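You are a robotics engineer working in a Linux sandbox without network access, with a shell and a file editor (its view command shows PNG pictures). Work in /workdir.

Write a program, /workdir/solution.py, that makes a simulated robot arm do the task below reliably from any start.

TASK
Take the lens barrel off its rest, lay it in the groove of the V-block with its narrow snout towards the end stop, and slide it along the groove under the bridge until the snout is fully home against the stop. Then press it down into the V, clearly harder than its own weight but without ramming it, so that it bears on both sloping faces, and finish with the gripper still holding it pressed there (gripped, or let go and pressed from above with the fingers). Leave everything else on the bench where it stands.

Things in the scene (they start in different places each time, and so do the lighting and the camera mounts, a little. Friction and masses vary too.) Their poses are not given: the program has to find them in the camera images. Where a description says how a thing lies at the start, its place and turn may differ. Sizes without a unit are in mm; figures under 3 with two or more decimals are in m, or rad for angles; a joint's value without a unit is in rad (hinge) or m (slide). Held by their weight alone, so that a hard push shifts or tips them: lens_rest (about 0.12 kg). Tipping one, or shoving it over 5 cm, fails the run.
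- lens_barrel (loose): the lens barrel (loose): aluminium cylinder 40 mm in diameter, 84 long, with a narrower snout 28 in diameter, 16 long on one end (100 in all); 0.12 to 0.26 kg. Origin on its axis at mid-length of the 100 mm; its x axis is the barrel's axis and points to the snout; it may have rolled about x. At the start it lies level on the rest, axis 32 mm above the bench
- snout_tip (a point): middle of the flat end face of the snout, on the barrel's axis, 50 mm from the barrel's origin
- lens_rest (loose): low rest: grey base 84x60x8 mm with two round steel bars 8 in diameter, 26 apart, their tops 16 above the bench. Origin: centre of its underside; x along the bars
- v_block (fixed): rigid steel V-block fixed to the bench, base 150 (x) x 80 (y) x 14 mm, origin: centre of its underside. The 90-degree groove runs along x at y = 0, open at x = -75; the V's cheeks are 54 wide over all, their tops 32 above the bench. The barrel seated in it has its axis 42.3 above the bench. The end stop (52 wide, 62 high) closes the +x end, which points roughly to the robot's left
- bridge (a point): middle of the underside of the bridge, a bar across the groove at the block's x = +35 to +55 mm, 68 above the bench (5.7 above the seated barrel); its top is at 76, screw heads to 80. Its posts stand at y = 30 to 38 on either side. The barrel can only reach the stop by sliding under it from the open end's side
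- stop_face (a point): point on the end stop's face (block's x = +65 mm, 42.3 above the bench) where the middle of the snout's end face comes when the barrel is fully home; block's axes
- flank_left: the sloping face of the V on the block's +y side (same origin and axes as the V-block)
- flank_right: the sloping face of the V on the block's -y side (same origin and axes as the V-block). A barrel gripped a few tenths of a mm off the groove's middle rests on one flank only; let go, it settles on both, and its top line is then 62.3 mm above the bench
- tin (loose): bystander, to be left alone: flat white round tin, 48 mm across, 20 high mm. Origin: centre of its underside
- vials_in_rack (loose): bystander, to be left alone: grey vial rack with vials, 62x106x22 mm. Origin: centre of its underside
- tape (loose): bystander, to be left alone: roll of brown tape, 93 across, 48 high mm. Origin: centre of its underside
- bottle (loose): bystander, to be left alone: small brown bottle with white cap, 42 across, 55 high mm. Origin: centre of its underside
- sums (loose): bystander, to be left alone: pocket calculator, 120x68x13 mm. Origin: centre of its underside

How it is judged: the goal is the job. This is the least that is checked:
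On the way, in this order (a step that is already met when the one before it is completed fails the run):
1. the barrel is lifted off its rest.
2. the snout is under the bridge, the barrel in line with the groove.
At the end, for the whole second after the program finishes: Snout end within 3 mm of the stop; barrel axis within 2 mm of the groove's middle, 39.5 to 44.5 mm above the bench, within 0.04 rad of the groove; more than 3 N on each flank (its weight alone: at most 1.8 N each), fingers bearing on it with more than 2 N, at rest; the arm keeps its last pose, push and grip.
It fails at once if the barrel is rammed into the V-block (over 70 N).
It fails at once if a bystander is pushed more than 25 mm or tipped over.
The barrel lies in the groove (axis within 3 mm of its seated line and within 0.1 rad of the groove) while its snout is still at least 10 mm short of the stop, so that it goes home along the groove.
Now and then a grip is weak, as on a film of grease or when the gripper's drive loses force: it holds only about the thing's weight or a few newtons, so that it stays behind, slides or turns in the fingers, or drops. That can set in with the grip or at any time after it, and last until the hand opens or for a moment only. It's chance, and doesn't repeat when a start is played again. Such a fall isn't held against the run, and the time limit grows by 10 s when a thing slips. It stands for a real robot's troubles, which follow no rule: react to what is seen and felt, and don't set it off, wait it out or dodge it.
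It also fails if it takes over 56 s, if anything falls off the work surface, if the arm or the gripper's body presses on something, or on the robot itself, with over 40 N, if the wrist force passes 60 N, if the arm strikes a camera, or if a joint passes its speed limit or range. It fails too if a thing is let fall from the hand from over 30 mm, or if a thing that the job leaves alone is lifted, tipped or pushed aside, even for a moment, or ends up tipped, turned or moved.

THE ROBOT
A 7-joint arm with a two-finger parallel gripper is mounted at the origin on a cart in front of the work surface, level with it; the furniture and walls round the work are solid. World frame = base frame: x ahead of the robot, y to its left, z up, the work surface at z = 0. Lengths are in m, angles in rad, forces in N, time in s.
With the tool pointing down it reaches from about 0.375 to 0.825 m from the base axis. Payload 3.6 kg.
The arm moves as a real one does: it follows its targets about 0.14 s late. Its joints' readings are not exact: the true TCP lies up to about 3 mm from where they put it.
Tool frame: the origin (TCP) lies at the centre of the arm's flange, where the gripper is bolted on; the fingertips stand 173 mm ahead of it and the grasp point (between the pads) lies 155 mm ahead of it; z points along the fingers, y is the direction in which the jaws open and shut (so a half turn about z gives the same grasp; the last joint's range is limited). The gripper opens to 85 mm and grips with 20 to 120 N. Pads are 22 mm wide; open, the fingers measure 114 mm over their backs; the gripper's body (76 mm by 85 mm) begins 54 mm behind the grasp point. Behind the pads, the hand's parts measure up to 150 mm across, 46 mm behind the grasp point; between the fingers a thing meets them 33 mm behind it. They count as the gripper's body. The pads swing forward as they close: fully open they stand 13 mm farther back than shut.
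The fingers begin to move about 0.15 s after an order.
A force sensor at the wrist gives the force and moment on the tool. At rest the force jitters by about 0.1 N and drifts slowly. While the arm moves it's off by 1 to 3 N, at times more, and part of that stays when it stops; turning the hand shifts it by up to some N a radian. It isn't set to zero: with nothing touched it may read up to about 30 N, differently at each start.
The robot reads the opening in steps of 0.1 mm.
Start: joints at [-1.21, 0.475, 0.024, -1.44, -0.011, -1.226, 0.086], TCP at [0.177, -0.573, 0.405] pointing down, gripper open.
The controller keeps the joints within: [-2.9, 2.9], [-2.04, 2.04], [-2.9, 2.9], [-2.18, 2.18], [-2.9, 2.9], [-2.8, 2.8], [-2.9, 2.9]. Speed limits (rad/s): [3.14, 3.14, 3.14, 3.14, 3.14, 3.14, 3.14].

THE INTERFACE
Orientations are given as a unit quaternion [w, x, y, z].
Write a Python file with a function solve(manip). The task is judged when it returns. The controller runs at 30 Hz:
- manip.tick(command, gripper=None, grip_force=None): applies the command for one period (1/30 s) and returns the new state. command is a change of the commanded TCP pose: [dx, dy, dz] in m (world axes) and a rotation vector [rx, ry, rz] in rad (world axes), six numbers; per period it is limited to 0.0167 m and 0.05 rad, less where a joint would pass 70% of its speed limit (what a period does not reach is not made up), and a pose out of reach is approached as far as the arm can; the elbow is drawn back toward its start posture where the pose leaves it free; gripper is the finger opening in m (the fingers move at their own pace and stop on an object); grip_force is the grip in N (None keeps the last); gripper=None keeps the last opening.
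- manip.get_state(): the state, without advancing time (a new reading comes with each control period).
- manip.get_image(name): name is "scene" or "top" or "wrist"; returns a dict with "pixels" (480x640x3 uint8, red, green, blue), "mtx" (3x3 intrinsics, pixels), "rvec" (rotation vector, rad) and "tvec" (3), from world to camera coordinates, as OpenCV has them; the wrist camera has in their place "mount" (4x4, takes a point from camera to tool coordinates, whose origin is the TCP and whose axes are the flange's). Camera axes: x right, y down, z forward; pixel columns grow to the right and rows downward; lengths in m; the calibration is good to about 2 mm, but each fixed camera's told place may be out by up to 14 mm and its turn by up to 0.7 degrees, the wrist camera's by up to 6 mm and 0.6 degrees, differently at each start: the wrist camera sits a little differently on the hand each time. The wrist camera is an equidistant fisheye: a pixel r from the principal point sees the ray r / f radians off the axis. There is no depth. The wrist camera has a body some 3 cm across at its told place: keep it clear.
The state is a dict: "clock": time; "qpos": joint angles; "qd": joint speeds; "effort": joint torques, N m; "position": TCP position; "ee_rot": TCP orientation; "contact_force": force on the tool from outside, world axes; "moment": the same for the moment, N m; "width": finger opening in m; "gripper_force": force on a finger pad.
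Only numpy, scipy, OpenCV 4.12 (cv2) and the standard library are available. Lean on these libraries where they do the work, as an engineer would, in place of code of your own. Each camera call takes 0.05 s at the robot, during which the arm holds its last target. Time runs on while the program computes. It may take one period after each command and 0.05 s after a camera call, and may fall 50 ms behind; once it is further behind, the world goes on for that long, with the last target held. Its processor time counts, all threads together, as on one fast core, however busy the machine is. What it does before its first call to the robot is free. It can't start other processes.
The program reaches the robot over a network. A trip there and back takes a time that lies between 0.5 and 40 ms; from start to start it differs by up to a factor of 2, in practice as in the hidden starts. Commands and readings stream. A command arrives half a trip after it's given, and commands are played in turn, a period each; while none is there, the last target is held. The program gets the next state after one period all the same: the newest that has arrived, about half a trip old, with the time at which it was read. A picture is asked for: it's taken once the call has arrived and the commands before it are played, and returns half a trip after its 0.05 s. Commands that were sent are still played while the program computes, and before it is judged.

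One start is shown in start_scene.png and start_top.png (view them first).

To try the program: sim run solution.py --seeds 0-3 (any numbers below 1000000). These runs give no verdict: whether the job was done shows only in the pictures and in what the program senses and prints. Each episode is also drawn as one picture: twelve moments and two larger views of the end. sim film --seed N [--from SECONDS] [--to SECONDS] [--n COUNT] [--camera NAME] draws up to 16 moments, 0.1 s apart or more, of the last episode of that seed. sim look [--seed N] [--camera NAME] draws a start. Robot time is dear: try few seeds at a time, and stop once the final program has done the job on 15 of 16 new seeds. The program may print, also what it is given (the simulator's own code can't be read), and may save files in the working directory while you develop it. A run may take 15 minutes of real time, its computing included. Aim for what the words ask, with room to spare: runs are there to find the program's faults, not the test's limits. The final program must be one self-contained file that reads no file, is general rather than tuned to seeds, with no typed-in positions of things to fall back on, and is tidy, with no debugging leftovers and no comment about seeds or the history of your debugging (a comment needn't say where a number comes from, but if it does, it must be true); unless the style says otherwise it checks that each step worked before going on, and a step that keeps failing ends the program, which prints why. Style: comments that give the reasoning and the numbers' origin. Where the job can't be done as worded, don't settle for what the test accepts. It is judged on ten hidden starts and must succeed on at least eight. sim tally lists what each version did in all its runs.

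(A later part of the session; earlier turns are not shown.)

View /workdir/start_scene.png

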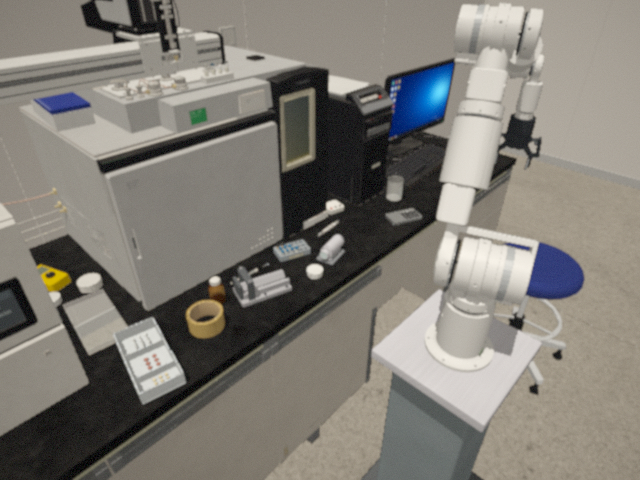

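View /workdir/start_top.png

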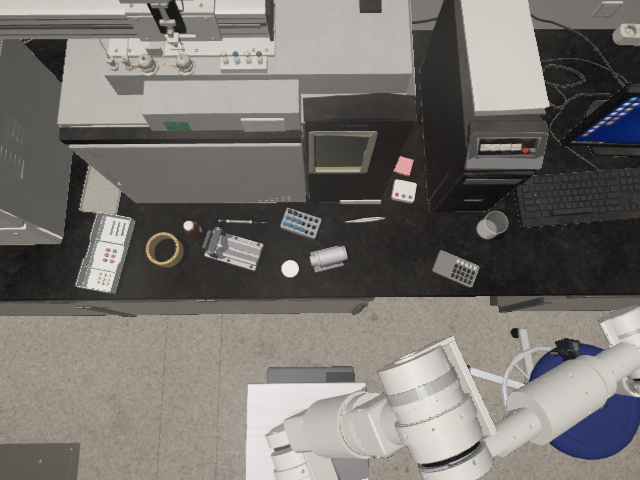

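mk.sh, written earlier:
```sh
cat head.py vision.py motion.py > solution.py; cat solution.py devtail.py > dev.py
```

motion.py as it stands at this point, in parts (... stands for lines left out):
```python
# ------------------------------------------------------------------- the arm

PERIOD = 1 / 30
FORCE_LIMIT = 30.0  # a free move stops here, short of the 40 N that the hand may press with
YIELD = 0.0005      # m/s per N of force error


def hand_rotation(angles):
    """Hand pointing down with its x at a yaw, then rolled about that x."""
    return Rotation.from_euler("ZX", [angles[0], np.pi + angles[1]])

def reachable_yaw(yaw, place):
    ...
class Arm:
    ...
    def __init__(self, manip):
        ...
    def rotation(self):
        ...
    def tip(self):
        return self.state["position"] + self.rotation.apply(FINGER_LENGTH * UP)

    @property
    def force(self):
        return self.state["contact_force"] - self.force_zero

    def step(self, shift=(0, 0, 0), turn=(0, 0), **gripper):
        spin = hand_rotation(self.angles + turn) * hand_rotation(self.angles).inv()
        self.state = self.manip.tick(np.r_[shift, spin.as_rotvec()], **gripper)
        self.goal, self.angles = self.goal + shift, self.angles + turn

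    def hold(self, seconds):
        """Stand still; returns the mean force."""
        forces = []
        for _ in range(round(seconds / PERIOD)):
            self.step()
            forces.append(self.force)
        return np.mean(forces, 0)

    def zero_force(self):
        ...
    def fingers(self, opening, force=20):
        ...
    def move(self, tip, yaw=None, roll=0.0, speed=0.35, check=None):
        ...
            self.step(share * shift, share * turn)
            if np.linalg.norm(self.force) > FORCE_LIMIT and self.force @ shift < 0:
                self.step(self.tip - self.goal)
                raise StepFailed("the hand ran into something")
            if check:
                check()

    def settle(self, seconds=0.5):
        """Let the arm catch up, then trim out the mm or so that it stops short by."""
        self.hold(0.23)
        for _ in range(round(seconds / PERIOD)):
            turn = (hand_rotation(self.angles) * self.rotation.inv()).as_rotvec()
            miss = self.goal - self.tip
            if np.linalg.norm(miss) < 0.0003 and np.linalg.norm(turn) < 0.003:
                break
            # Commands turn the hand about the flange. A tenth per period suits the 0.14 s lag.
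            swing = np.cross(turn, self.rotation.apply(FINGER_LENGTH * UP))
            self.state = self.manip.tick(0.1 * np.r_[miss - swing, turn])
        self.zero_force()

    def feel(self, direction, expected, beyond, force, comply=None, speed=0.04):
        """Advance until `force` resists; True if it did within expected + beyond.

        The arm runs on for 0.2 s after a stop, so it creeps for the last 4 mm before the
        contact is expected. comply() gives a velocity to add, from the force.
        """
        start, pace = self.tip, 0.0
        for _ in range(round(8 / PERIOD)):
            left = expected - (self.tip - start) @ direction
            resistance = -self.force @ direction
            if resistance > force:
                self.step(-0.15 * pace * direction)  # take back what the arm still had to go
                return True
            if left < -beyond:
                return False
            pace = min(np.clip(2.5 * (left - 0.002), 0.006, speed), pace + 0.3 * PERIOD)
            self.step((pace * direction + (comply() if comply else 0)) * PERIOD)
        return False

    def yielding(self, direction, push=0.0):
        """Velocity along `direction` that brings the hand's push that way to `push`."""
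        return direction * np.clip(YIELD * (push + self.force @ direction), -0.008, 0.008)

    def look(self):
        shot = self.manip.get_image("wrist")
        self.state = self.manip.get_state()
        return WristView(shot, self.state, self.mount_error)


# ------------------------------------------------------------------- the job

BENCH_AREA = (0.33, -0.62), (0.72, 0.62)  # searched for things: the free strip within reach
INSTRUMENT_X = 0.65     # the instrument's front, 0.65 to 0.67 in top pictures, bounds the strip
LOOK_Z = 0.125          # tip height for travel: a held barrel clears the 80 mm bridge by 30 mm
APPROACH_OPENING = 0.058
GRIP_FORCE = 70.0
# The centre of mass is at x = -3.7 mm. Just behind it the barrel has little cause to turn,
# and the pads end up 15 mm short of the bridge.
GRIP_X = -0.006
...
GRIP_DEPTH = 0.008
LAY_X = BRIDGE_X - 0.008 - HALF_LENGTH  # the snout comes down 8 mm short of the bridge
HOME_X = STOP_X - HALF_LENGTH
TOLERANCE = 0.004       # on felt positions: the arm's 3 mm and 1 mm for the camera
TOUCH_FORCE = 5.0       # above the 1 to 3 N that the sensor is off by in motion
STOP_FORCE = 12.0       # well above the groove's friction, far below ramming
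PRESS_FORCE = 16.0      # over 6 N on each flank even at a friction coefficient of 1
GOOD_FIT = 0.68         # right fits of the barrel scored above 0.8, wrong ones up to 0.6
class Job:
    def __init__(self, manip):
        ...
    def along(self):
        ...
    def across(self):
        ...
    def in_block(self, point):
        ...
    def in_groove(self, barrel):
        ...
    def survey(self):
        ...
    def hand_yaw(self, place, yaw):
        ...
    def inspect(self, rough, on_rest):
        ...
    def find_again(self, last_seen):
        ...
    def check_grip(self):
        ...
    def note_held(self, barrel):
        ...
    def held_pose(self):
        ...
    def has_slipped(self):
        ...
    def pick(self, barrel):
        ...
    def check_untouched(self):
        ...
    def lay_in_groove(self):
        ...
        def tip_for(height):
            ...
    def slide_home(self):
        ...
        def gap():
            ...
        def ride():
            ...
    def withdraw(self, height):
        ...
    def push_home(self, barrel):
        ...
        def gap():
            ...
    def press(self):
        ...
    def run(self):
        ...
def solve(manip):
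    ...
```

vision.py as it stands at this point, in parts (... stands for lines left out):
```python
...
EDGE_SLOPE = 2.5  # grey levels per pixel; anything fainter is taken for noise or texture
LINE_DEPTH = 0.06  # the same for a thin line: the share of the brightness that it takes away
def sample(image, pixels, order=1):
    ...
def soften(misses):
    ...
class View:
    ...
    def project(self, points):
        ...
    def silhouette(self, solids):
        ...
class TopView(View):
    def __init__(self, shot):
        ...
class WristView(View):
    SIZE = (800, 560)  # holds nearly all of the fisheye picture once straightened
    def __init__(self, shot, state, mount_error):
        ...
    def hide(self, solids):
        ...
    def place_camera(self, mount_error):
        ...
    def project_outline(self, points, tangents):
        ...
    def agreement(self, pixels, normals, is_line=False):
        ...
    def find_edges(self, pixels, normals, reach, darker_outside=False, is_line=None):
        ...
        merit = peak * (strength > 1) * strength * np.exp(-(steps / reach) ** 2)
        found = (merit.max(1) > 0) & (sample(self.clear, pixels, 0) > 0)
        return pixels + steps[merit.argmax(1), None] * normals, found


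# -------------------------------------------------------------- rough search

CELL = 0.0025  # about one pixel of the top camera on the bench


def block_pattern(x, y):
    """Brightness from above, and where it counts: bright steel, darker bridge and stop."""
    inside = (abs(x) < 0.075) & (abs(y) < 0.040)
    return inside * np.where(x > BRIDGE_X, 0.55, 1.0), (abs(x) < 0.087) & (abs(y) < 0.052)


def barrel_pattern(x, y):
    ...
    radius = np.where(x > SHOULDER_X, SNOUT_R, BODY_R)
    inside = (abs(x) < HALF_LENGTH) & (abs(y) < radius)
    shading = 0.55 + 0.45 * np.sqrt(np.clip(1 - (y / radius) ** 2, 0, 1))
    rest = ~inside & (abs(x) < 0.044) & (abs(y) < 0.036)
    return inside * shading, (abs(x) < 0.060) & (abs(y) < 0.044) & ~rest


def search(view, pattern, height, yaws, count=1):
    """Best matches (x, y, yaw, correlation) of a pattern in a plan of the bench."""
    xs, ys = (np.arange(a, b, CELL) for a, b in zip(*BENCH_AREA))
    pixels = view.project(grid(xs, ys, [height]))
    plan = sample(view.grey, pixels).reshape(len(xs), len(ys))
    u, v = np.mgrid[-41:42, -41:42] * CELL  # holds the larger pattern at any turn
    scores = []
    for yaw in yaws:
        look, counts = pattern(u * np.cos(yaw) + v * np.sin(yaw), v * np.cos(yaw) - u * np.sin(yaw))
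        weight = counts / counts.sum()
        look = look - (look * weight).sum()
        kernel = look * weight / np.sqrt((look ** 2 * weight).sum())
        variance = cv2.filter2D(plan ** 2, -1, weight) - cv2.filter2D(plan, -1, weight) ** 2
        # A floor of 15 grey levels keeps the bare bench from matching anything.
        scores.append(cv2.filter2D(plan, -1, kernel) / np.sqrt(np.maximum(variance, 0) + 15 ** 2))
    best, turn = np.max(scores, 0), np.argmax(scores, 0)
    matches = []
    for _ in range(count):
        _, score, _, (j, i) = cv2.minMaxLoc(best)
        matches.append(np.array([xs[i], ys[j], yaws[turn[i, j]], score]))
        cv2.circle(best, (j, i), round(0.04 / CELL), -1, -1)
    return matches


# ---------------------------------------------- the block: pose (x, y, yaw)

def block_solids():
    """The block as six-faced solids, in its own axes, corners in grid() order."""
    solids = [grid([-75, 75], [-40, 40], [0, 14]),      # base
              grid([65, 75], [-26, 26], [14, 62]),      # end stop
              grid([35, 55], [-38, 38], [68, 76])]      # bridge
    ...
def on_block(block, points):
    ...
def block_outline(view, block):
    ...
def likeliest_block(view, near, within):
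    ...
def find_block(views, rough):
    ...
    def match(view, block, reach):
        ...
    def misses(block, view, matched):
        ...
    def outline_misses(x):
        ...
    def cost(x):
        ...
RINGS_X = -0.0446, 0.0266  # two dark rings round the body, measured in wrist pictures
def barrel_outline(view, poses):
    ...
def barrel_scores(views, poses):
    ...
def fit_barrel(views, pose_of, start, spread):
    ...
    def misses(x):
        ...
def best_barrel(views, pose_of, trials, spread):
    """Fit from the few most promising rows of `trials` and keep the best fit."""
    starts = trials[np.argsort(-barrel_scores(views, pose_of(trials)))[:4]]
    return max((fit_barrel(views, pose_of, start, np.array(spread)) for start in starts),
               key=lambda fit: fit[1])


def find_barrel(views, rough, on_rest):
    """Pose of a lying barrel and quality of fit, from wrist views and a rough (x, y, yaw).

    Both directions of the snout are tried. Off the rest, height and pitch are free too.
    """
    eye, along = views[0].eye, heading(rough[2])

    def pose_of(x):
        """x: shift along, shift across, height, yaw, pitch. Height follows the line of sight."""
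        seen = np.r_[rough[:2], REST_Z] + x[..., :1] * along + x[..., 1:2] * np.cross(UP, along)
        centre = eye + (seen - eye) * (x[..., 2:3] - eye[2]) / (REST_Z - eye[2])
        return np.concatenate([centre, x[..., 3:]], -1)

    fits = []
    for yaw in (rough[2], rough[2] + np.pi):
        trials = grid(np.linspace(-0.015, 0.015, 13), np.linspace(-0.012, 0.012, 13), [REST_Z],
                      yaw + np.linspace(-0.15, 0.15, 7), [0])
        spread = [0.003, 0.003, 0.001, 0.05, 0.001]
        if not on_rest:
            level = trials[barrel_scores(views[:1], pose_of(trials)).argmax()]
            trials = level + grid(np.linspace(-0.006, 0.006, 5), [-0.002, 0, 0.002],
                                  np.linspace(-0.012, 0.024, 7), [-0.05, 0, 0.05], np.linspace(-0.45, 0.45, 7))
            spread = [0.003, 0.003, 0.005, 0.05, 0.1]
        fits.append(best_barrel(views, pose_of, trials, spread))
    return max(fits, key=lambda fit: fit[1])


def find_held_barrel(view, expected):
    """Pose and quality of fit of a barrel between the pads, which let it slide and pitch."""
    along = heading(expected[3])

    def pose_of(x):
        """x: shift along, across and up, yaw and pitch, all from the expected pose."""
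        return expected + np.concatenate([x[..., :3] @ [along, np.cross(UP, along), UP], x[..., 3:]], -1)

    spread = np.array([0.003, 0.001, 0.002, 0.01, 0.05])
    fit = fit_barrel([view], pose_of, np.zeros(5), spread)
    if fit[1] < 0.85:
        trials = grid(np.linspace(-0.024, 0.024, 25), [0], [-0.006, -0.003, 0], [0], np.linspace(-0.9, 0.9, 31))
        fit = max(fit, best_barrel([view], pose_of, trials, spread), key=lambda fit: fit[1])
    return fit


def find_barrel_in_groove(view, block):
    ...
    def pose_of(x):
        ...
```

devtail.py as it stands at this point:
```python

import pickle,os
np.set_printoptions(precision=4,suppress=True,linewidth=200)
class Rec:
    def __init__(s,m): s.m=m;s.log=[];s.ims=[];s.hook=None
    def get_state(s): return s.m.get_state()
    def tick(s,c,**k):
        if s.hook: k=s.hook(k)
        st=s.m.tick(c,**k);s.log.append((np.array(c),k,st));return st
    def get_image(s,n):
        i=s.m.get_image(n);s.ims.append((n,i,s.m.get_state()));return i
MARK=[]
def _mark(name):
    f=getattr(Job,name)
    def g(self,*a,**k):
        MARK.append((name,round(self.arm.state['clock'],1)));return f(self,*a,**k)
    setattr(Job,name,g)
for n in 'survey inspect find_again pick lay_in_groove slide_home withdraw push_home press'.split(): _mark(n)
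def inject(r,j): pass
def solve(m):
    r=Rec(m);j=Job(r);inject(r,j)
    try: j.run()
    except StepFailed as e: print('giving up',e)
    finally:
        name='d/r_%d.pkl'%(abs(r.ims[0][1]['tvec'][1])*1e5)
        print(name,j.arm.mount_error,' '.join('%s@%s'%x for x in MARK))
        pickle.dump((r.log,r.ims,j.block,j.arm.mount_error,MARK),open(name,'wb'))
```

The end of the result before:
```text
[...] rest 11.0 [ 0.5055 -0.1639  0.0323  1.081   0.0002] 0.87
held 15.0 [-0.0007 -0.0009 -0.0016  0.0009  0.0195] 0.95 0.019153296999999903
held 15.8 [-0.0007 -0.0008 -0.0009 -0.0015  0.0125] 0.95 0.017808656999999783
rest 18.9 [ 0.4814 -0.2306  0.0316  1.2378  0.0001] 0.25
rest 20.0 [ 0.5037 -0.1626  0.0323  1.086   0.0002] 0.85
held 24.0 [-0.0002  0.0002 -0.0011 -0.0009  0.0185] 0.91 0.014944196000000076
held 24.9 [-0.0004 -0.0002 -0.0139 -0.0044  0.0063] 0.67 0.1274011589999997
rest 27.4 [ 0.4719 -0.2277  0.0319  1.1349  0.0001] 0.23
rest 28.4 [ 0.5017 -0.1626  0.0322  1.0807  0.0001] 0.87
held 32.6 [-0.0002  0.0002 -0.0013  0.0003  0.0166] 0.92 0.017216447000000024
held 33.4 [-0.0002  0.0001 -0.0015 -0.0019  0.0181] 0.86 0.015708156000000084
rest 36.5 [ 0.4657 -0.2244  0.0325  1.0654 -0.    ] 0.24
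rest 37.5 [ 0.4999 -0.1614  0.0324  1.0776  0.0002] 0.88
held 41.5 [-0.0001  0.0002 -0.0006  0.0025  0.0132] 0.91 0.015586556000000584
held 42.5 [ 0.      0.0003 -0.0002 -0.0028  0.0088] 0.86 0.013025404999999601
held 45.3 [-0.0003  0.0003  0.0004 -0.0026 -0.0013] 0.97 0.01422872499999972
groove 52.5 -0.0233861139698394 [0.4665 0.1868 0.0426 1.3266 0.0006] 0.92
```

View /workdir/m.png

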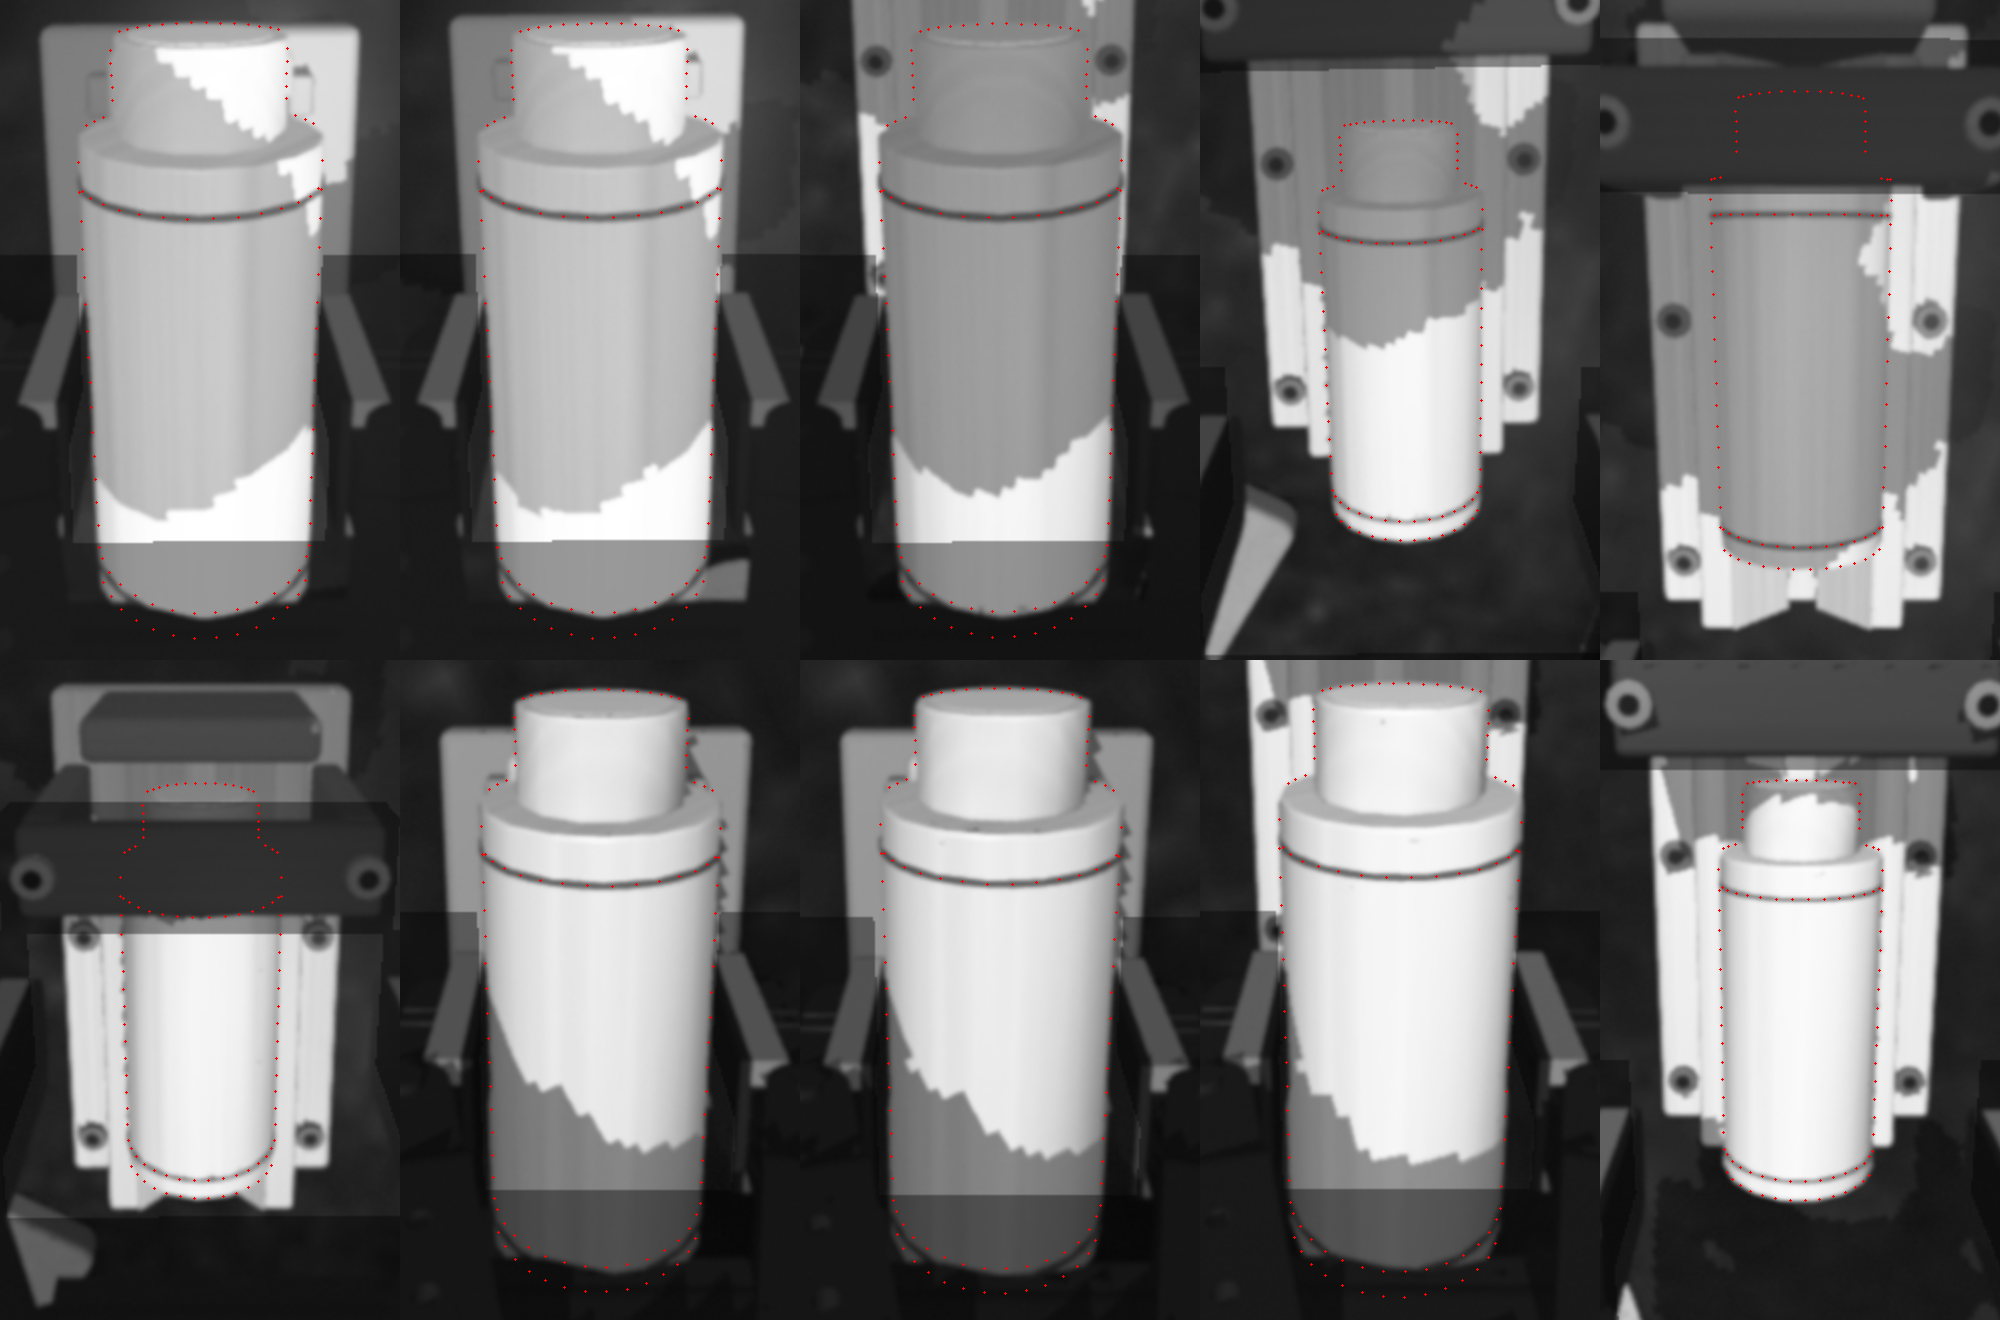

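```bash
cd /workdir; python3 - <<'E'
s=open('motion.py').read()
def rep(a,b):
    global s
    assert a in s,a
    s=s.replace(a,b)
def span(a,b,new):
    global s
    i=s.index(a);j=s.index(b,i) if b else len(s);s=s[:i]+new+s[j:]
rep("YIELD = 0.0005      # m/s per N of force error","INNER_REACH = 0.40  # paths bend round this radius; the reach begins at 0.375\nYIELD = 0.0004      # m/s per N: steady against the 8 N/mm measured in contact, despite the lag")
span("    def step(","    def hold",'''    def step(self, shift=(0, 0, 0), turn=(0, 0), **gripper):
        """One period. Commands turn the hand about the flange, so the tip's swing is taken out."""
        before, after = hand_rotation(self.angles), hand_rotation(self.angles + turn)
        swing = FINGER_LENGTH * (after.apply(UP) - before.apply(UP))
        self.state = self.manip.tick(np.r_[shift - swing, (after * before.inv()).as_rotvec()], **gripper)
        self.goal, self.angles = self.goal + shift, self.angles + turn

''')
span("    def move(","    def settle",'''    def move(self, tip, yaw=None, roll=0.0, speed=0.45, check=None):
        """Move with a cosine speed profile that peaks at `speed`, calling check() on the way."""
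        angles = self.angles if yaw is None else np.array([reachable_yaw(yaw, tip), roll])
        start, shift, turn = self.goal, tip - self.goal, angles - self.angles
        distance = np.linalg.norm(shift)
        # At most 1.4 rad/s (the controller drops what passes 1.5) and 1 m/s^2.
        seconds = max(np.pi / 2 * max(distance / speed, np.linalg.norm(turn) / 1.4),
                      np.pi * np.sqrt(distance / 2))
        progress = (1 - np.cos(np.linspace(0, np.pi, int(seconds / PERIOD) + 2))) / 2
        for done, share in zip(progress[1:], np.diff(progress)):
            point = start + done * shift
            point[:2] *= max(1, min(INNER_REACH, *np.hypot(*np.c_[start, tip][:2])) / np.hypot(*point[:2]))
            self.step(point - self.goal, share * turn)
            if np.linalg.norm(self.force) > FORCE_LIMIT and self.force @ shift < 0:
                self.abort("the hand ran into something")
            if check:
                check()

    def abort(self, reason):
        """Call the target back to where the hand is, and fail the step."""
        back = (self.tip - self.goal) / 4
        for _ in range(4):
            self.step(back)
        raise StepFailed(reason)

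''')
rep("            # Commands turn the hand about the flange. A tenth per period suits the 0.14 s lag.\n","")
rep("0.1 * np.r_[miss - swing, turn])","0.08 * np.r_[miss - swing, turn])  # slower than the lag")
span("    def feel(","    def yielding",'''    def feel(self, direction, expected, beyond, force, comply=None, speed=0.04):
        """Advance until `force` resists; True if it did within expected + beyond.

        The arm runs on for its lag after a stop, so it creeps where contact is expected.
        comply() gives a velocity to add, from the force.
        """
        start, pace = self.tip, 0.0
        for _ in range(round(8 / PERIOD)):
            left = expected - (self.tip - start) @ direction
            if -self.force @ direction > force:
                self.step(-0.2 * pace * direction)  # take back what the arm still had to go
                return True
            if left < -beyond:
                break
            pace = min(np.clip(2.5 * (left - 0.002), 0.005, speed), pace + 0.3 * PERIOD)
            self.step((pace * direction + (comply() if comply else 0)) * PERIOD)
        return False

    def comply(self, velocity, seconds):
        for _ in range(round(seconds / PERIOD)):
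            self.step(velocity() * PERIOD)

''')
span("BENCH_AREA =",None,'''LOOK_Z = 0.125   # tip height for the survey
CARRY_Z = 0.110  # and for travel: a held barrel clears the 80 mm bridge by 18 mm
APPROACH_OPENING = 0.058
GRIP_FORCE = 60.0
# The centre of mass is at x = -3.7 mm. Just behind it the barrel has little cause to turn,
# and the pads end up 15 mm short of the bridge.
GRIP_X = -0.006
# The V's cheeks are 10.3 mm below the seated axis. The pads stand about 1.5 mm back at
# 40 mm opening, so they reach 6.5 mm past the axis: 3 mm of height error fit either way.
GRIP_DEPTH = 0.008
LAY_X = BRIDGE_X - 0.008 - HALF_LENGTH  # the snout comes down 8 mm short of the bridge
HOME_X = STOP_X - HALF_LENGTH
TOLERANCE = 0.004   # on felt positions: the arm's 3 mm and 1 mm for the camera
TOUCH_FORCE = 4.0   # above the 1 to 3 N that the sensor is off by in motion
STOP_FORCE = 10.0   # well above the groove's friction, far below ramming
PRESS_FORCE = 16.0  # with the weight, 6 N on each flank even at a friction coefficient of 1
GOOD_FIT = 0.62     # between what right (0.75 and up) and wrong barrel fits (to 0.5) scored


def back_wall(y):
    """x of the furniture behind the strip: the instrument and, further right, the computer.

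    Both were read off top pictures and rounded toward the robot.
    """
    return np.interp(y, [-0.38, -0.30], [0.61, 0.65])


def clear_of_wall(tip):
    """The wrist's housing and the camera stand out up to 0.1 m from an upright hand's axis."""
    return np.r_[min(tip[0], back_wall(tip[1]) - 0.105), tip[1:]]


def lean(tip, yaw):
    """Roll about the barrel's axis that keeps the hand off the furniture, where it must.

    The wrist's housing is at least 0.3 m up; the knuckles, 70 mm out, only 55 mm.
    """
    room = back_wall(tip[1]) - tip[0]
    return -np.sin(yaw) * np.clip(max((0.105 - room) / 0.3, (0.070 - room) / 0.055), 0, 0.35)


def hand_yaw(place, barrel_yaw):
    """Camera over the snout, unless the last joint's range or the furniture forbids it."""
    twist = abs(wrap(barrel_yaw - np.arctan2(place[1], place[0])))
    facing_wall = np.cos(barrel_yaw) > 0.7 and place[0] > back_wall(place[1]) - 0.105
    return barrel_yaw + np.pi * (twist > 2.75 or facing_wall)


class Job:
    def __init__(self, manip):
        self.manip = manip
        self.arm = Arm(manip)
        self.block = None
        self.top_error = None    # to be added to what the top camera says
        self.lookalikes = None   # how much like the barrel the other things look from the top
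        self.held = None         # the barrel's centre (from the tip) and axis, in hand axes
        self.last_lay = None     # its pose when last seen lying outside the block, until carried off

    @property
    def along(self):
        return heading(self.block[2])

    @property
    def across(self):
        return np.cross(UP, self.along)

    def in_block(self, point):
        return np.array([self.along, self.across, UP]) @ (point[:3] - [*self.block[:2], 0])

    def in_groove(self, barrel):
        x, y, z = self.in_block(barrel)
        return (abs(x) < 0.075 and abs(y) < TOLERANCE and abs(z - SEAT_Z) < TOLERANCE
                and heading(*barrel[3:]) @ self.along > np.cos(0.1))

    # Finding things.

    def survey(self):
        """Measure the block and the camera's mount, and note roughly where the barrel is."""
        top = TopView(self.manip.get_image("top"))
        # The stop points roughly to the robot's left; the snout may point anywhere.
        block = take_best(*correlate(top, block_pattern, 0.02, np.radians(np.arange(30, 151, 6))))
        scores, yaws = correlate(top, barrel_pattern, REST_Z, ALL_TURNS)
        barrel = take_best(scores, yaws)
        self.lookalikes = cv2.dilate(scores, np.ones((5, 5)))
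        for height in (LOOK_Z, LOOK_Z + 0.03):
            views = []
            # A half turn shows the mount's shift; standing at different places, its turn.
            for turn, back in ((-np.pi, 0.04), (-np.pi / 2, 0.05), (0, 0.03)):
                yaw = block[2] + turn
                views.append(self.view_from(np.r_[block[:2], height] - back * heading(yaw), yaw))
            self.block, mount_error, quality = find_block(views, block)
            print(f"block at {self.block.round(4)}, fit {quality:.2f}")
            if quality > 0.55:
                self.arm.mount_error = mount_error
                self.top_error = self.block[:2] - block[:2]
                self.last_lay = np.r_[barrel[:2] + self.top_error, REST_Z, barrel[2], 0]
                return
        raise StepFailed("the V-block's outline does not fit the wrist pictures")

    def view_from(self, tip, yaw):
        self.arm.move(clear_of_wall(tip), yaw)
        self.arm.settle(0)
        return self.arm.look()

    def inspect(self, rough, height_known):
        """The barrel's pose from wrist pictures above a rough one, or None if it's not there."""
        yaw = hand_yaw(rough, rough[3])
        above = np.r_[rough[:2], CARRY_Z]
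        self.arm.step(gripper=APPROACH_OPENING)
        views = [self.view_from(above - 0.01 * heading(yaw), yaw)]
        barrel, quality = find_barrel(views, rough, level=True) if height_known else (None, 0)
        if quality < 0.75:
            # A second view, from nearer the robot, gives height and pitch.
            views.append(self.view_from(self.arm.goal - [0.05, 0, 0], yaw))
            barrel, quality = find_barrel(views, rough, level=False)
        print(f"barrel at {barrel.round(4)}, fit {quality:.2f}")
        if quality < GOOD_FIT:
            return None
        # Lying level on a known support, its height is known better than it is seen.
        support = min(BODY_R, REST_Z, SEAT_Z, key=lambda z: abs(z - barrel[2]))
        if abs(barrel[4]) < 0.08 and abs(barrel[2] - support) < 0.006:
            barrel[[2, 4]] = support, 0
        return barrel

    def seen_in_groove(self, view):
        barrel, quality = find_barrel_in_groove(view, self.block)
        print(f"in the groove? {1000 * (HOME_X - self.in_block(barrel)[0]):.1f} mm from home, fit {quality:.2f}")
        return np.r_[barrel[:2], SEAT_Z, self.block[2], 0] if quality > GOOD_FIT else None

    def sightings(self):
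        """Look for the barrel in one place after another; yields its pose or None for each."""
        arm = self.arm
        if self.last_lay is not None:
            yield self.inspect(self.last_lay, height_known=True)
        elif np.linalg.norm(self.in_block(arm.tip)[:2]) < 0.1:
            yield self.seen_in_groove(self.view_from(on_block(self.block, [-0.04, 0, CARRY_Z]), self.block[2]))
            yield self.inspect(np.r_[on_block(self.block, [LAY_X, 0, SEAT_Z]), self.block[2], 0], False)
        # Drawn in and swung aside, the arm hides nothing of the strip from the top camera.
        bearing = np.copysign(0.75, arm.tip[1])
        arm.move(0.42 * heading(bearing) + 0.15 * UP, np.clip(arm.angles[0], bearing - 2.5, bearing + 2.5))
        scores, yaws = correlate(TopView(self.manip.get_image("top")), barrel_pattern, BODY_R, ALL_TURNS)
        scores[scores < self.lookalikes + 0.05] = 0
        for _ in range(3):
            x, y, yaw, score = take_best(scores, yaws)
            print('cand', x, y, yaw, score)
            if score > 0.55:
                yield self.inspect(np.r_[[x, y] + self.top_error, BODY_R, yaw, 0], height_known=True)

    def locate(self):
        for barrel in self.sightings():
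            if barrel is not None:
                return barrel
        self.last_lay = None
        raise StepFailed("the barrel is nowhere to be seen")

    # The barrel in the hand.

    def check_grip(self):
        if self.arm.state["width"] < BODY_R:
            raise StepFailed("the barrel has left the fingers")

    def check_untouched(self):
        if np.linalg.norm(self.arm.force) > TOUCH_FORCE + 1:
            self.arm.abort("the fingers came down on something")

    def note_held(self, barrel):
        self.held = self.arm.rotation.inv().apply([barrel[:3] - self.arm.tip, heading(*barrel[3:])])

    def held_pose(self):
        centre, axis = self.arm.rotation.apply(self.held)
        return np.r_[self.arm.tip + centre, np.arctan2(axis[1], axis[0]), np.arcsin(axis[2])]

    def has_slipped(self):
        """Look at the barrel in the hand. If it has moved there, note its new pose."""
        view = self.arm.look()
        self.check_grip()
        expected = self.held_pose()
        seen, quality = find_held_barrel(view, expected)
        change = abs(seen - expected)
        print('held', (seen - expected).round(4), round(quality, 2), self.arm.state['width'], round(self.arm.state['gripper_force']))
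        # About twice what a firmly held barrel seems to move.
        moved = np.hypot(*change[:2]) > 0.003 or change[2] > 0.004 or change[4] > 0.06
        if moved and quality > 0.5:
            self.note_held(seen)
        return moved or quality <= 0.5

    # The steps.

    def grasp(self, barrel):
        arm = self.arm
        centre = barrel[:3] + GRIP_X * heading(*barrel[3:])
        yaw = hand_yaw(centre, barrel[3])
        roll = lean(centre, yaw)
        down = hand_rotation([yaw, roll]).apply(UP)
        above = centre - (BODY_R + 0.012) * down
        if np.linalg.norm((above - arm.goal)[:2]) > 0.02:  # no cutting corners near other things
            arm.move(centre + (arm.goal[2] - centre[2]) / down[2] * down, yaw, roll)
        arm.move(above, yaw, roll, speed=0.2)
        arm.settle()
        arm.move(centre + GRIP_DEPTH * down, speed=0.06, check=self.check_untouched)
        arm.settle(0.3)
        arm.fingers(0.0, GRIP_FORCE)
        print('grip', arm.state['width'], round(arm.state['gripper_force']), arm.force)
        if abs(arm.state["width"] - 2 * BODY_R) > 0.005:  # squeezing takes some 2 mm off the reading
            raise StepFailed(f"the fingers closed to {1000 * arm.state['width']:.1f} mm, not on the barrel's body")
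        self.note_held(barrel)

    def lift(self):
        """A short lift first: from there a badly held barrel can simply be put back."""
        arm = self.arm
        start = arm.goal
        arm.move(start + 0.012 * UP, speed=0.04, check=self.check_grip)
        arm.hold(0.2)
        if self.has_slipped() or arm.state["gripper_force"] < GRIP_FORCE / 2:
            arm.feel(-UP, arm.tip[2] - start[2], -0.002, TOUCH_FORCE)
            raise StepFailed("the grip does not hold the barrel")
        arm.move(np.r_[start[:2], CARRY_Z], speed=0.2, check=self.check_grip)
        self.last_lay = None

    def ride(self):
        """Velocity that keeps the barrel lightly down and lets the V centre it."""
        return self.arm.yielding(self.across) + self.arm.yielding(-UP, TOUCH_FORCE)

    def lay_in_groove(self):
        arm = self.arm
        yaw = self.block[2] + np.pi * (self.held[1, 0] < 0)
        seat = on_block(self.block, [LAY_X, 0, SEAT_Z])
        roll = lean(seat, yaw)

        def seated_tip():
            # The pads centre the barrel sideways, wherever it was seen.
            return seat - hand_rotation([yaw, roll]).apply(self.held[0] * [1, 0, 1])

        arm.move(np.r_[seated_tip()[:2], CARRY_Z], yaw, roll, speed=0.3, check=self.check_grip)
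        arm.settle(0)
        slipped = self.has_slipped()
        tilt = abs(self.held_pose()[4])
        clearance = 0.010 + HALF_LENGTH * np.sin(tilt)
        arm.move(np.r_[seated_tip()[:2], CARRY_Z])
        arm.move(seated_tip() + clearance * UP, speed=0.1, check=self.check_grip)
        arm.settle()
        force = TOUCH_FORCE
        if tilt > 0.05:
            # In the lightest grip it turns level when its low end is pressed onto the V.
            arm.step(gripper=0.0, grip_force=20)
            force = PRESS_FORCE
        touched = arm.feel(-UP, clearance, TOLERANCE, force, lambda: arm.yielding(self.across))
        if touched:
            arm.comply(self.ride, 0.5)
        high = self.held_pose()[2] - SEAT_Z
        print('seat', touched, self.in_block(self.held_pose()).round(4), arm.force)
        if slipped or tilt > 0.05:
            raise StepFailed("the barrel is askew in the fingers: set down in the V for a fresh grip")
        if not touched or high > TOLERANCE:
            raise StepFailed("the barrel was not felt to seat at the V's height")

    def slide_home(self):
        arm = self.arm

        def gap():
            return HOME_X - self.in_block(self.held_pose())[0]

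        # The travel is limited, so fingers that slide on the barrel stay clear of the bridge.
        stopped = arm.feel(self.along, gap(), TOLERANCE, STOP_FORCE, self.ride, speed=0.025)
        print(f"slide ended {1000 * gap():.1f} mm from where the stop was seen, at {-arm.force @ self.along:.1f} N")
        home = stopped and abs(gap()) < TOLERANCE
        # Ease off (the hand gives about 0.4 mm per N), or it would spring forward on letting go.
        arm.move(arm.goal + 0.0003 * (arm.force @ self.along) * self.along)
        arm.comply(self.ride, 0.3)
        if not home:
            raise StepFailed("the end stop was not felt where it is")

    def let_go(self, height):
        """Open the hand and raise it."""
        self.arm.fingers(0.052)
        self.arm.move(np.r_[self.arm.goal[:2], max(height, self.arm.goal[2])], speed=0.2)

    def press(self):
        """Let go and press from above: unheld, the barrel settles on both flanks."""
        arm = self.arm
        top = SEAT_Z + BODY_R
        self.let_go(top + 0.012)
        arm.settle(0)
        barrel = self.seen_in_groove(arm.look())
        if barrel is not None and HOME_X - self.in_block(barrel)[0] > 0.0025:
            raise StepFailed("the barrel is seen short of the stop")
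        arm.fingers(0.0, GRIP_FORCE)
        arm.move(on_block(self.block, [HOME_X - 0.008, 0, top + 0.007]))  # the middle of its body
        arm.settle()
        if not arm.feel(-UP, 0.007, TOLERANCE, TOUCH_FORCE) or abs(arm.tip[2] - top) > TOLERANCE:
            raise StepFailed("the fingers did not meet the barrel at its seated height")
        arm.comply(lambda: arm.yielding(-UP, PRESS_FORCE) + arm.yielding(self.across), 1.5)
        force = arm.hold(0.4)
        print('press', self.in_block(arm.tip).round(4), force @ self.along, force @ self.across)
        # A sideways force unloads one flank.
        if force[2] - abs(force @ self.across) < 0.6 * PRESS_FORCE or abs(arm.tip[2] - top) > TOLERANCE:
            raise StepFailed("the press does not hold")
        print(f"done: barrel home and pressed with {force[2]:.1f} N")

    def run(self):
        self.survey()
        for _ in range(5):
            try:
                barrel = self.locate()
                seated = self.in_groove(barrel)
                self.last_lay = None if seated else barrel
                self.grasp(barrel)
                if seated:
                    self.arm.comply(self.ride, 0.5)
                else:
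                    self.lift()
                    self.lay_in_groove()
                self.slide_home()
                self.press()
                return
            except StepFailed as trouble:
                print(f"{self.arm.state['clock']:.1f} s: {trouble}")
                self.let_go(CARRY_Z)
        raise StepFailed("five attempts failed")


def solve(manip):
    try:
        Job(manip).run()
    except StepFailed as trouble:
        print(f"giving up: {trouble}")
''')
open('motion.py','w').write(s)
s=open('vision.py').read()
rep("top camera on the bench\n","top camera on the bench\nPLAN_X, PLAN_Y = np.arange(0.32, 0.70, CELL), np.arange(-0.55, 0.55, CELL)  # the bench within reach\nALL_TURNS = np.radians(np.arange(0, 360, 8))\n")
span("def search(","    u, v = np.mgrid",'''def correlate(view, pattern, height, yaws):
    """For each cell of a plan of the bench: the pattern's best correlation, and at which yaw."""
    plan = sample(view.grey, view.project(grid(PLAN_X, PLAN_Y, [height]))).reshape(len(PLAN_X), -1)
''')
span("    best, turn = np.max","# ---------------------------------------------- the block",'''    return np.max(scores, 0), yaws[np.argmax(scores, 0)]


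def take_best(scores, yaws):
    """The best match (x, y, yaw, score). It is struck out of `scores`, with 40 mm round it."""
    _, score, _, (j, i) = cv2.minMaxLoc(scores)
    cv2.circle(scores, (j, i), round(0.04 / CELL), 0, -1)
    return np.array([PLAN_X[i], PLAN_Y[j], yaws[i, j], score])


''')
span("def find_barrel(","def find_held",'''def find_barrel(views, rough, level):
    """Pose of a lying barrel and quality of fit, from wrist views and a rough pose.

    Both directions of the snout are tried. Unless `level`, height and pitch are free too.
    """
    eye, along = views[0].eye, heading(rough[3])

    def pose_of(x):
        """x: shift along, shift across, height, yaw, pitch. Height follows the line of sight."""
        seen = rough[:3] + x[..., :1] * along + x[..., 1:2] * np.cross(UP, along)
        centre = eye + (seen - eye) * (x[..., 2:3] - eye[2]) / (rough[2] - eye[2])
        return np.concatenate([centre, x[..., 3:]], -1)

    fits = []
    for yaw in (rough[3], rough[3] + np.pi):
        trials = grid(np.linspace(-0.02, 0.02, 21), np.linspace(-0.012, 0.012, 13), [rough[2]],
                      yaw + np.linspace(-0.15, 0.15, 7), [0])
        spread = [0.003, 0.003, 0.001, 0.05, 0.001]
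        if not level:
            flat = trials[barrel_scores(views[:1], pose_of(trials)).argmax()]
            trials = flat + grid(np.linspace(-0.006, 0.006, 5), [-0.002, 0, 0.002],
                                 np.linspace(BODY_R, 0.062, 8) - rough[2], [-0.05, 0, 0.05],
                                 np.linspace(-0.45, 0.45, 7))
            spread = [0.003, 0.003, 0.005, 0.05, 0.1]
        fits.append(best_barrel(views, pose_of, trials, spread))
    return max(fits, key=lambda fit: fit[1])


''')
open('vision.py','w').write(s)
s=open('devtail.py').read()
rep('survey inspect find_again pick lay_in_groove slide_home withdraw push_home press','locate grasp lift lay_in_groove slide_home press')
open('devtail.py','w').write(s)
E
sh mk.sh; sim run dev.py --seeds 1,2,7,6
```

```text
seed 1: ran (42.92 s, 1.83 s of it while the program computed)
  peaks (forces smoothed over 0.04 s; joint_speed as a share of its limit): {'wrist_N': 19.26, 'joint_speed': 0.44}
  printed:
    block at [ 0.5225 -0.2932  1.844 ], fit 0.84
    barrel at [ 0.4604  0.1322  0.0322  1.4164 -0.0001], fit 0.94
    grip 0.037935 60 [-0.8662 -0.1226  4.8163]
    held [ 0.0009 -0.     -0.0007 -0.001   0.0028] 0.96 0.037935 60
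    held [ 0.0008  0.0004 -0.0007 -0.0016  0.0012] 0.77 0.037935 60
    seat True [-0.0227  0.0007  0.042 ] [-0.0684  0.1816  7.2989]
    slide ended 1.2 mm from where the stop was seen, at 10.3 N
    in the groove? 4.8 mm from home, fit 0.88
    26.9 s: the barrel is seen short of the stop
    in the groove? 1.6 mm from home, fit 0.91
    grip 0.037935 62 [ 0.0465 -0.4113  7.0483]
    slide ended 0.8 mm from where the stop was seen, at 10.3 N
    in the groove? 1.8 mm from home, fit 0.73
    press [ 0.0085 -0.0017  0.0615] 1.9499749785417881 1.7519777536708432
    done: barrel home and pressed with 19.2 N
    d/r_48212.pkl [ 0.0028  0.0038 -0.0018 -0.0003  0.0005  0.003 ] locate@7.5 grasp@9.7 lift@13.4 lay_in_groove@14.8 slide_home@21.6 press@25.5 locate@27.8 grasp@28.7 slide_home@33.2 press@35.5
seed 2: stopped at 56.00 s: out of time (56.0 s, 2.03 s of it while the program computed)
  peaks (forces smoothed over 0.04 s; joint_speed as a share of its limit): {'wrist_N': 13.57, 'joint_speed': 0.48}
  printed:
    block at [0.4719 0.2095 1.3247], fit 0.86
    barrel at [ 0.506  -0.164   0.0325  1.0724  0.0002], fit 0.87
    grip 0.037935 61 [ 0.092  -0.2303  6.941 ]
    held [-0.0011 -0.0005 -0.0007  0.0076  0.0128] 0.92 0.037935 60
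    held [-0.001  -0.0008  0.0001  0.0066  0.0027] 0.99 0.037935 60
    seat True [-0.023  -0.0008  0.0425] [0.4947 0.0363 2.1314]
    slide ended -0.3 mm from where the stop was seen, at 10.3 N
    in the groove? 3.4 mm from home, fit 0.95
    27.0 s: the barrel is seen short of the stop
    in the groove? 0.9 mm from home, fit 0.97
    grip 0.037935 62 [ 0.1864  0.0031 10.1744]
    slide ended 0.5 mm from where the stop was seen, at 10.7 N
    in the groove? 3.8 mm from home, fit 0.90
    36.7 s: the barrel is seen short of the stop
    in the groove? 0.7 mm from home, fit 0.99
    grip 0.037935 61 [0.19   0.2297 9.8063]
    slide ended 0.4 mm from where the stop was seen, at 10.1 N
    in the groove? 3.5 mm from home, fit 0.94
    46.2 s: the barrel is seen short of the stop
    in the groove? 0.7 mm from home, fit 0.99
    grip 0.037935 61 [0.0601 0.4375 9.36  ]
    slide ended 0.4 mm from where the stop was seen, at 10.2 N
    in the groove? 3.4 mm from home, fit 0.93
    55.8 s: the barrel is seen short of the stop
    d/r_51238.pkl [ 0.0042 -0.0019 -0.004   0.0012  0.0045  0.0014] locate@8.9 grasp@11.0 lift@14.8 lay_in_groove@16.2 slide_home@21.7 press@25.7 locate@27.9 grasp@28.9 slide_home@33.4 press@35.4 locate@37.6 grasp@38.6 slide_home@43.0 press@44.9 locate@47.1 grasp@48.1 slide_home@52.6 press@54.5
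seed 7: ran (62.53 s, 2.55 s of it while the program computed)
  peaks (forces smoothed over 0.04 s; joint_speed as a share of its limit): {'wrist_N': 17.73, 'joint_speed': 0.43}
  printed:
    block at [ 0.5258 -0.0717  1.4129], fit 0.85
    barrel at [ 0.564   0.3085  0.0317  1.6381 -0.0002], fit 0.92
    grip 0.037935 61 [-0.5532 -0.0207  2.6567]
    held [-0.0007  0.0036  0.0002 -0.0053 -0.0699] 0.69 0.0378 3
    15.5 s: the grip does not hold the barrel
    barrel at [ 0.5673  0.3098  0.0318  1.6473 -0.0002], fit 0.93
    grip 0.037935 61 [-0.3348  0.0128  7.0485]
    held [ 0.0003  0.0001 -0.0005 -0.0019 -0.0033] 0.92 0.037935 60
    held [ 0.0001 -0.0022 -0.0017 -0.0057 -0.0741] 0.9 0.037935 60
    seat True [-0.0231 -0.0006  0.0405] [-0.1651  0.4013 16.0824]
    30.1 s: the barrel is askew in the fingers: set down in the V for a fresh grip
    in the groove? 35.4 mm from home, fit 0.89
    grip 0.037935 63 [ 0.0528 -0.1057 11.6982]
    slide ended -0.1 mm from where the stop was seen, at 11.2 N
    in the groove? 4.0 mm from home, fit 0.92
    40.6 s: the barrel is seen short of the stop
    in the groove? 1.6 mm from home, fit 0.99
    grip 0.037935 62 [ 0.0713 -0.0968  9.398 ]
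    slide ended 1.2 mm from where the stop was seen, at 10.5 N
    in the groove? 4.4 mm from home, fit 0.97
    50.4 s: the barrel is seen short of the stop
    in the groove? 1.6 mm from home, fit 0.99
    grip 0.037935 62 [-0.1042  0.6193 10.1025]
    slide ended 1.1 mm from where the stop was seen, at 10.5 N
    in the groove? 4.6 mm from home, fit 0.99
    60.3 s: the barrel is seen short of the stop
    giving up five attempts failed
    d/r_50049.pkl [ 0.0011  0.0018 -0.0009  0.0023  0.0017  0.0038] locate@8.2 grasp@10.3 lift@14.2 locate@16.6 grasp@17.4 lift@21.6 lay_in_groove@23.0 locate@31.2 grasp@31.9 slide_home@35.8 press@39.3 locate@41.6 grasp@42.5 slide_home@47.0 press@49.0 locate@51.3 grasp@52.3 slide_home@56.8 press@59.0
seed 6: ran (63.76 s, 2.03 s of it while the program computed)
  peaks (forces smoothed over 0.04 s; joint_speed as a share of its limit): {'wrist_N': 11.96, 'joint_speed': 0.48}
  printed:
    block at [0.4599 0.1637 1.5023], fit 0.88
    barrel at [ 0.4265 -0.1271  0.032   1.4339 -0.0001], fit 0.97
    grip 0.037935 61 [-1.7336  0.6064  4.4204]
    held [ 0.0003  0.0002  0.0003 -0.0027  0.0099] 0.87 0.037935 60
    held [-0.0002 -0.0003 -0.0005  0.0091  0.0044] 1.0 0.037935 60
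    seat True [-0.0232 -0.0011  0.0424] [0.1945 0.2461 3.1962]
    slide ended 0.7 mm from where the stop was seen, at 10.4 N
    in the groove? 2.8 mm from home, fit 0.96
    25.8 s: the barrel is seen short of the stop
    in the groove? 1.4 mm from home, fit 0.96
    grip 0.037935 61 [-0.4049 -0.1382 10.3085]
    slide ended 0.9 mm from where the stop was seen, at 11.1 N
    in the groove? 3.0 mm from home, fit 0.96
    35.6 s: the barrel is seen short of the stop
    in the groove? 1.2 mm from home, fit 0.96
    grip 0.037935 61 [-0.313   0.218  10.3539]
    slide ended 0.9 mm from where the stop was seen, at 10.9 N
    in the groove? 2.9 mm from home, fit 0.96
    45.3 s: the barrel is seen short of the stop
    in the groove? 1.2 mm from home, fit 0.96
    grip 0.037935 61 [-0.4409  0.3664  9.8464]
    slide ended -4.1 mm from where the stop was seen, at 0.2 N
    53.2 s: the end stop was not felt where it is
    in the groove? 1.4 mm from home, fit 0.96
    grip 0.037935 61 [-0.1946  0.3828 10.0423]
    slide ended -4.1 mm from where the stop was seen, at 1.2 N
    61.4 s: the end stop was not felt where it is
    giving up five attempts failed
    d/r_49563.pkl [-0.0002 -0.0021  0.0015 -0.0004  0.0053 -0.    ] locate@8.7 grasp@10.5 lift@14.2 lay_in_groove@15.6 slide_home@20.8 press@24.5 locate@26.8 grasp@27.7 slide_home@32.2 press@34.3 locate@36.5 grasp@37.5 slide_home@42.0 press@44.0 locate@46.2 grasp@47.2 slide_home@51.6 locate@54.2 grasp@55.2 slide_home@59.7
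seed 1 drawn, picture: /workdir/pics/film_17_1.png
seed 2 drawn, picture: /workdir/pics/film_17_2.png
seed 6 drawn, picture: /workdir/pics/film_17_6.png
seed 7 drawn, picture: /workdir/pics/film_17_7.png
4 run
```

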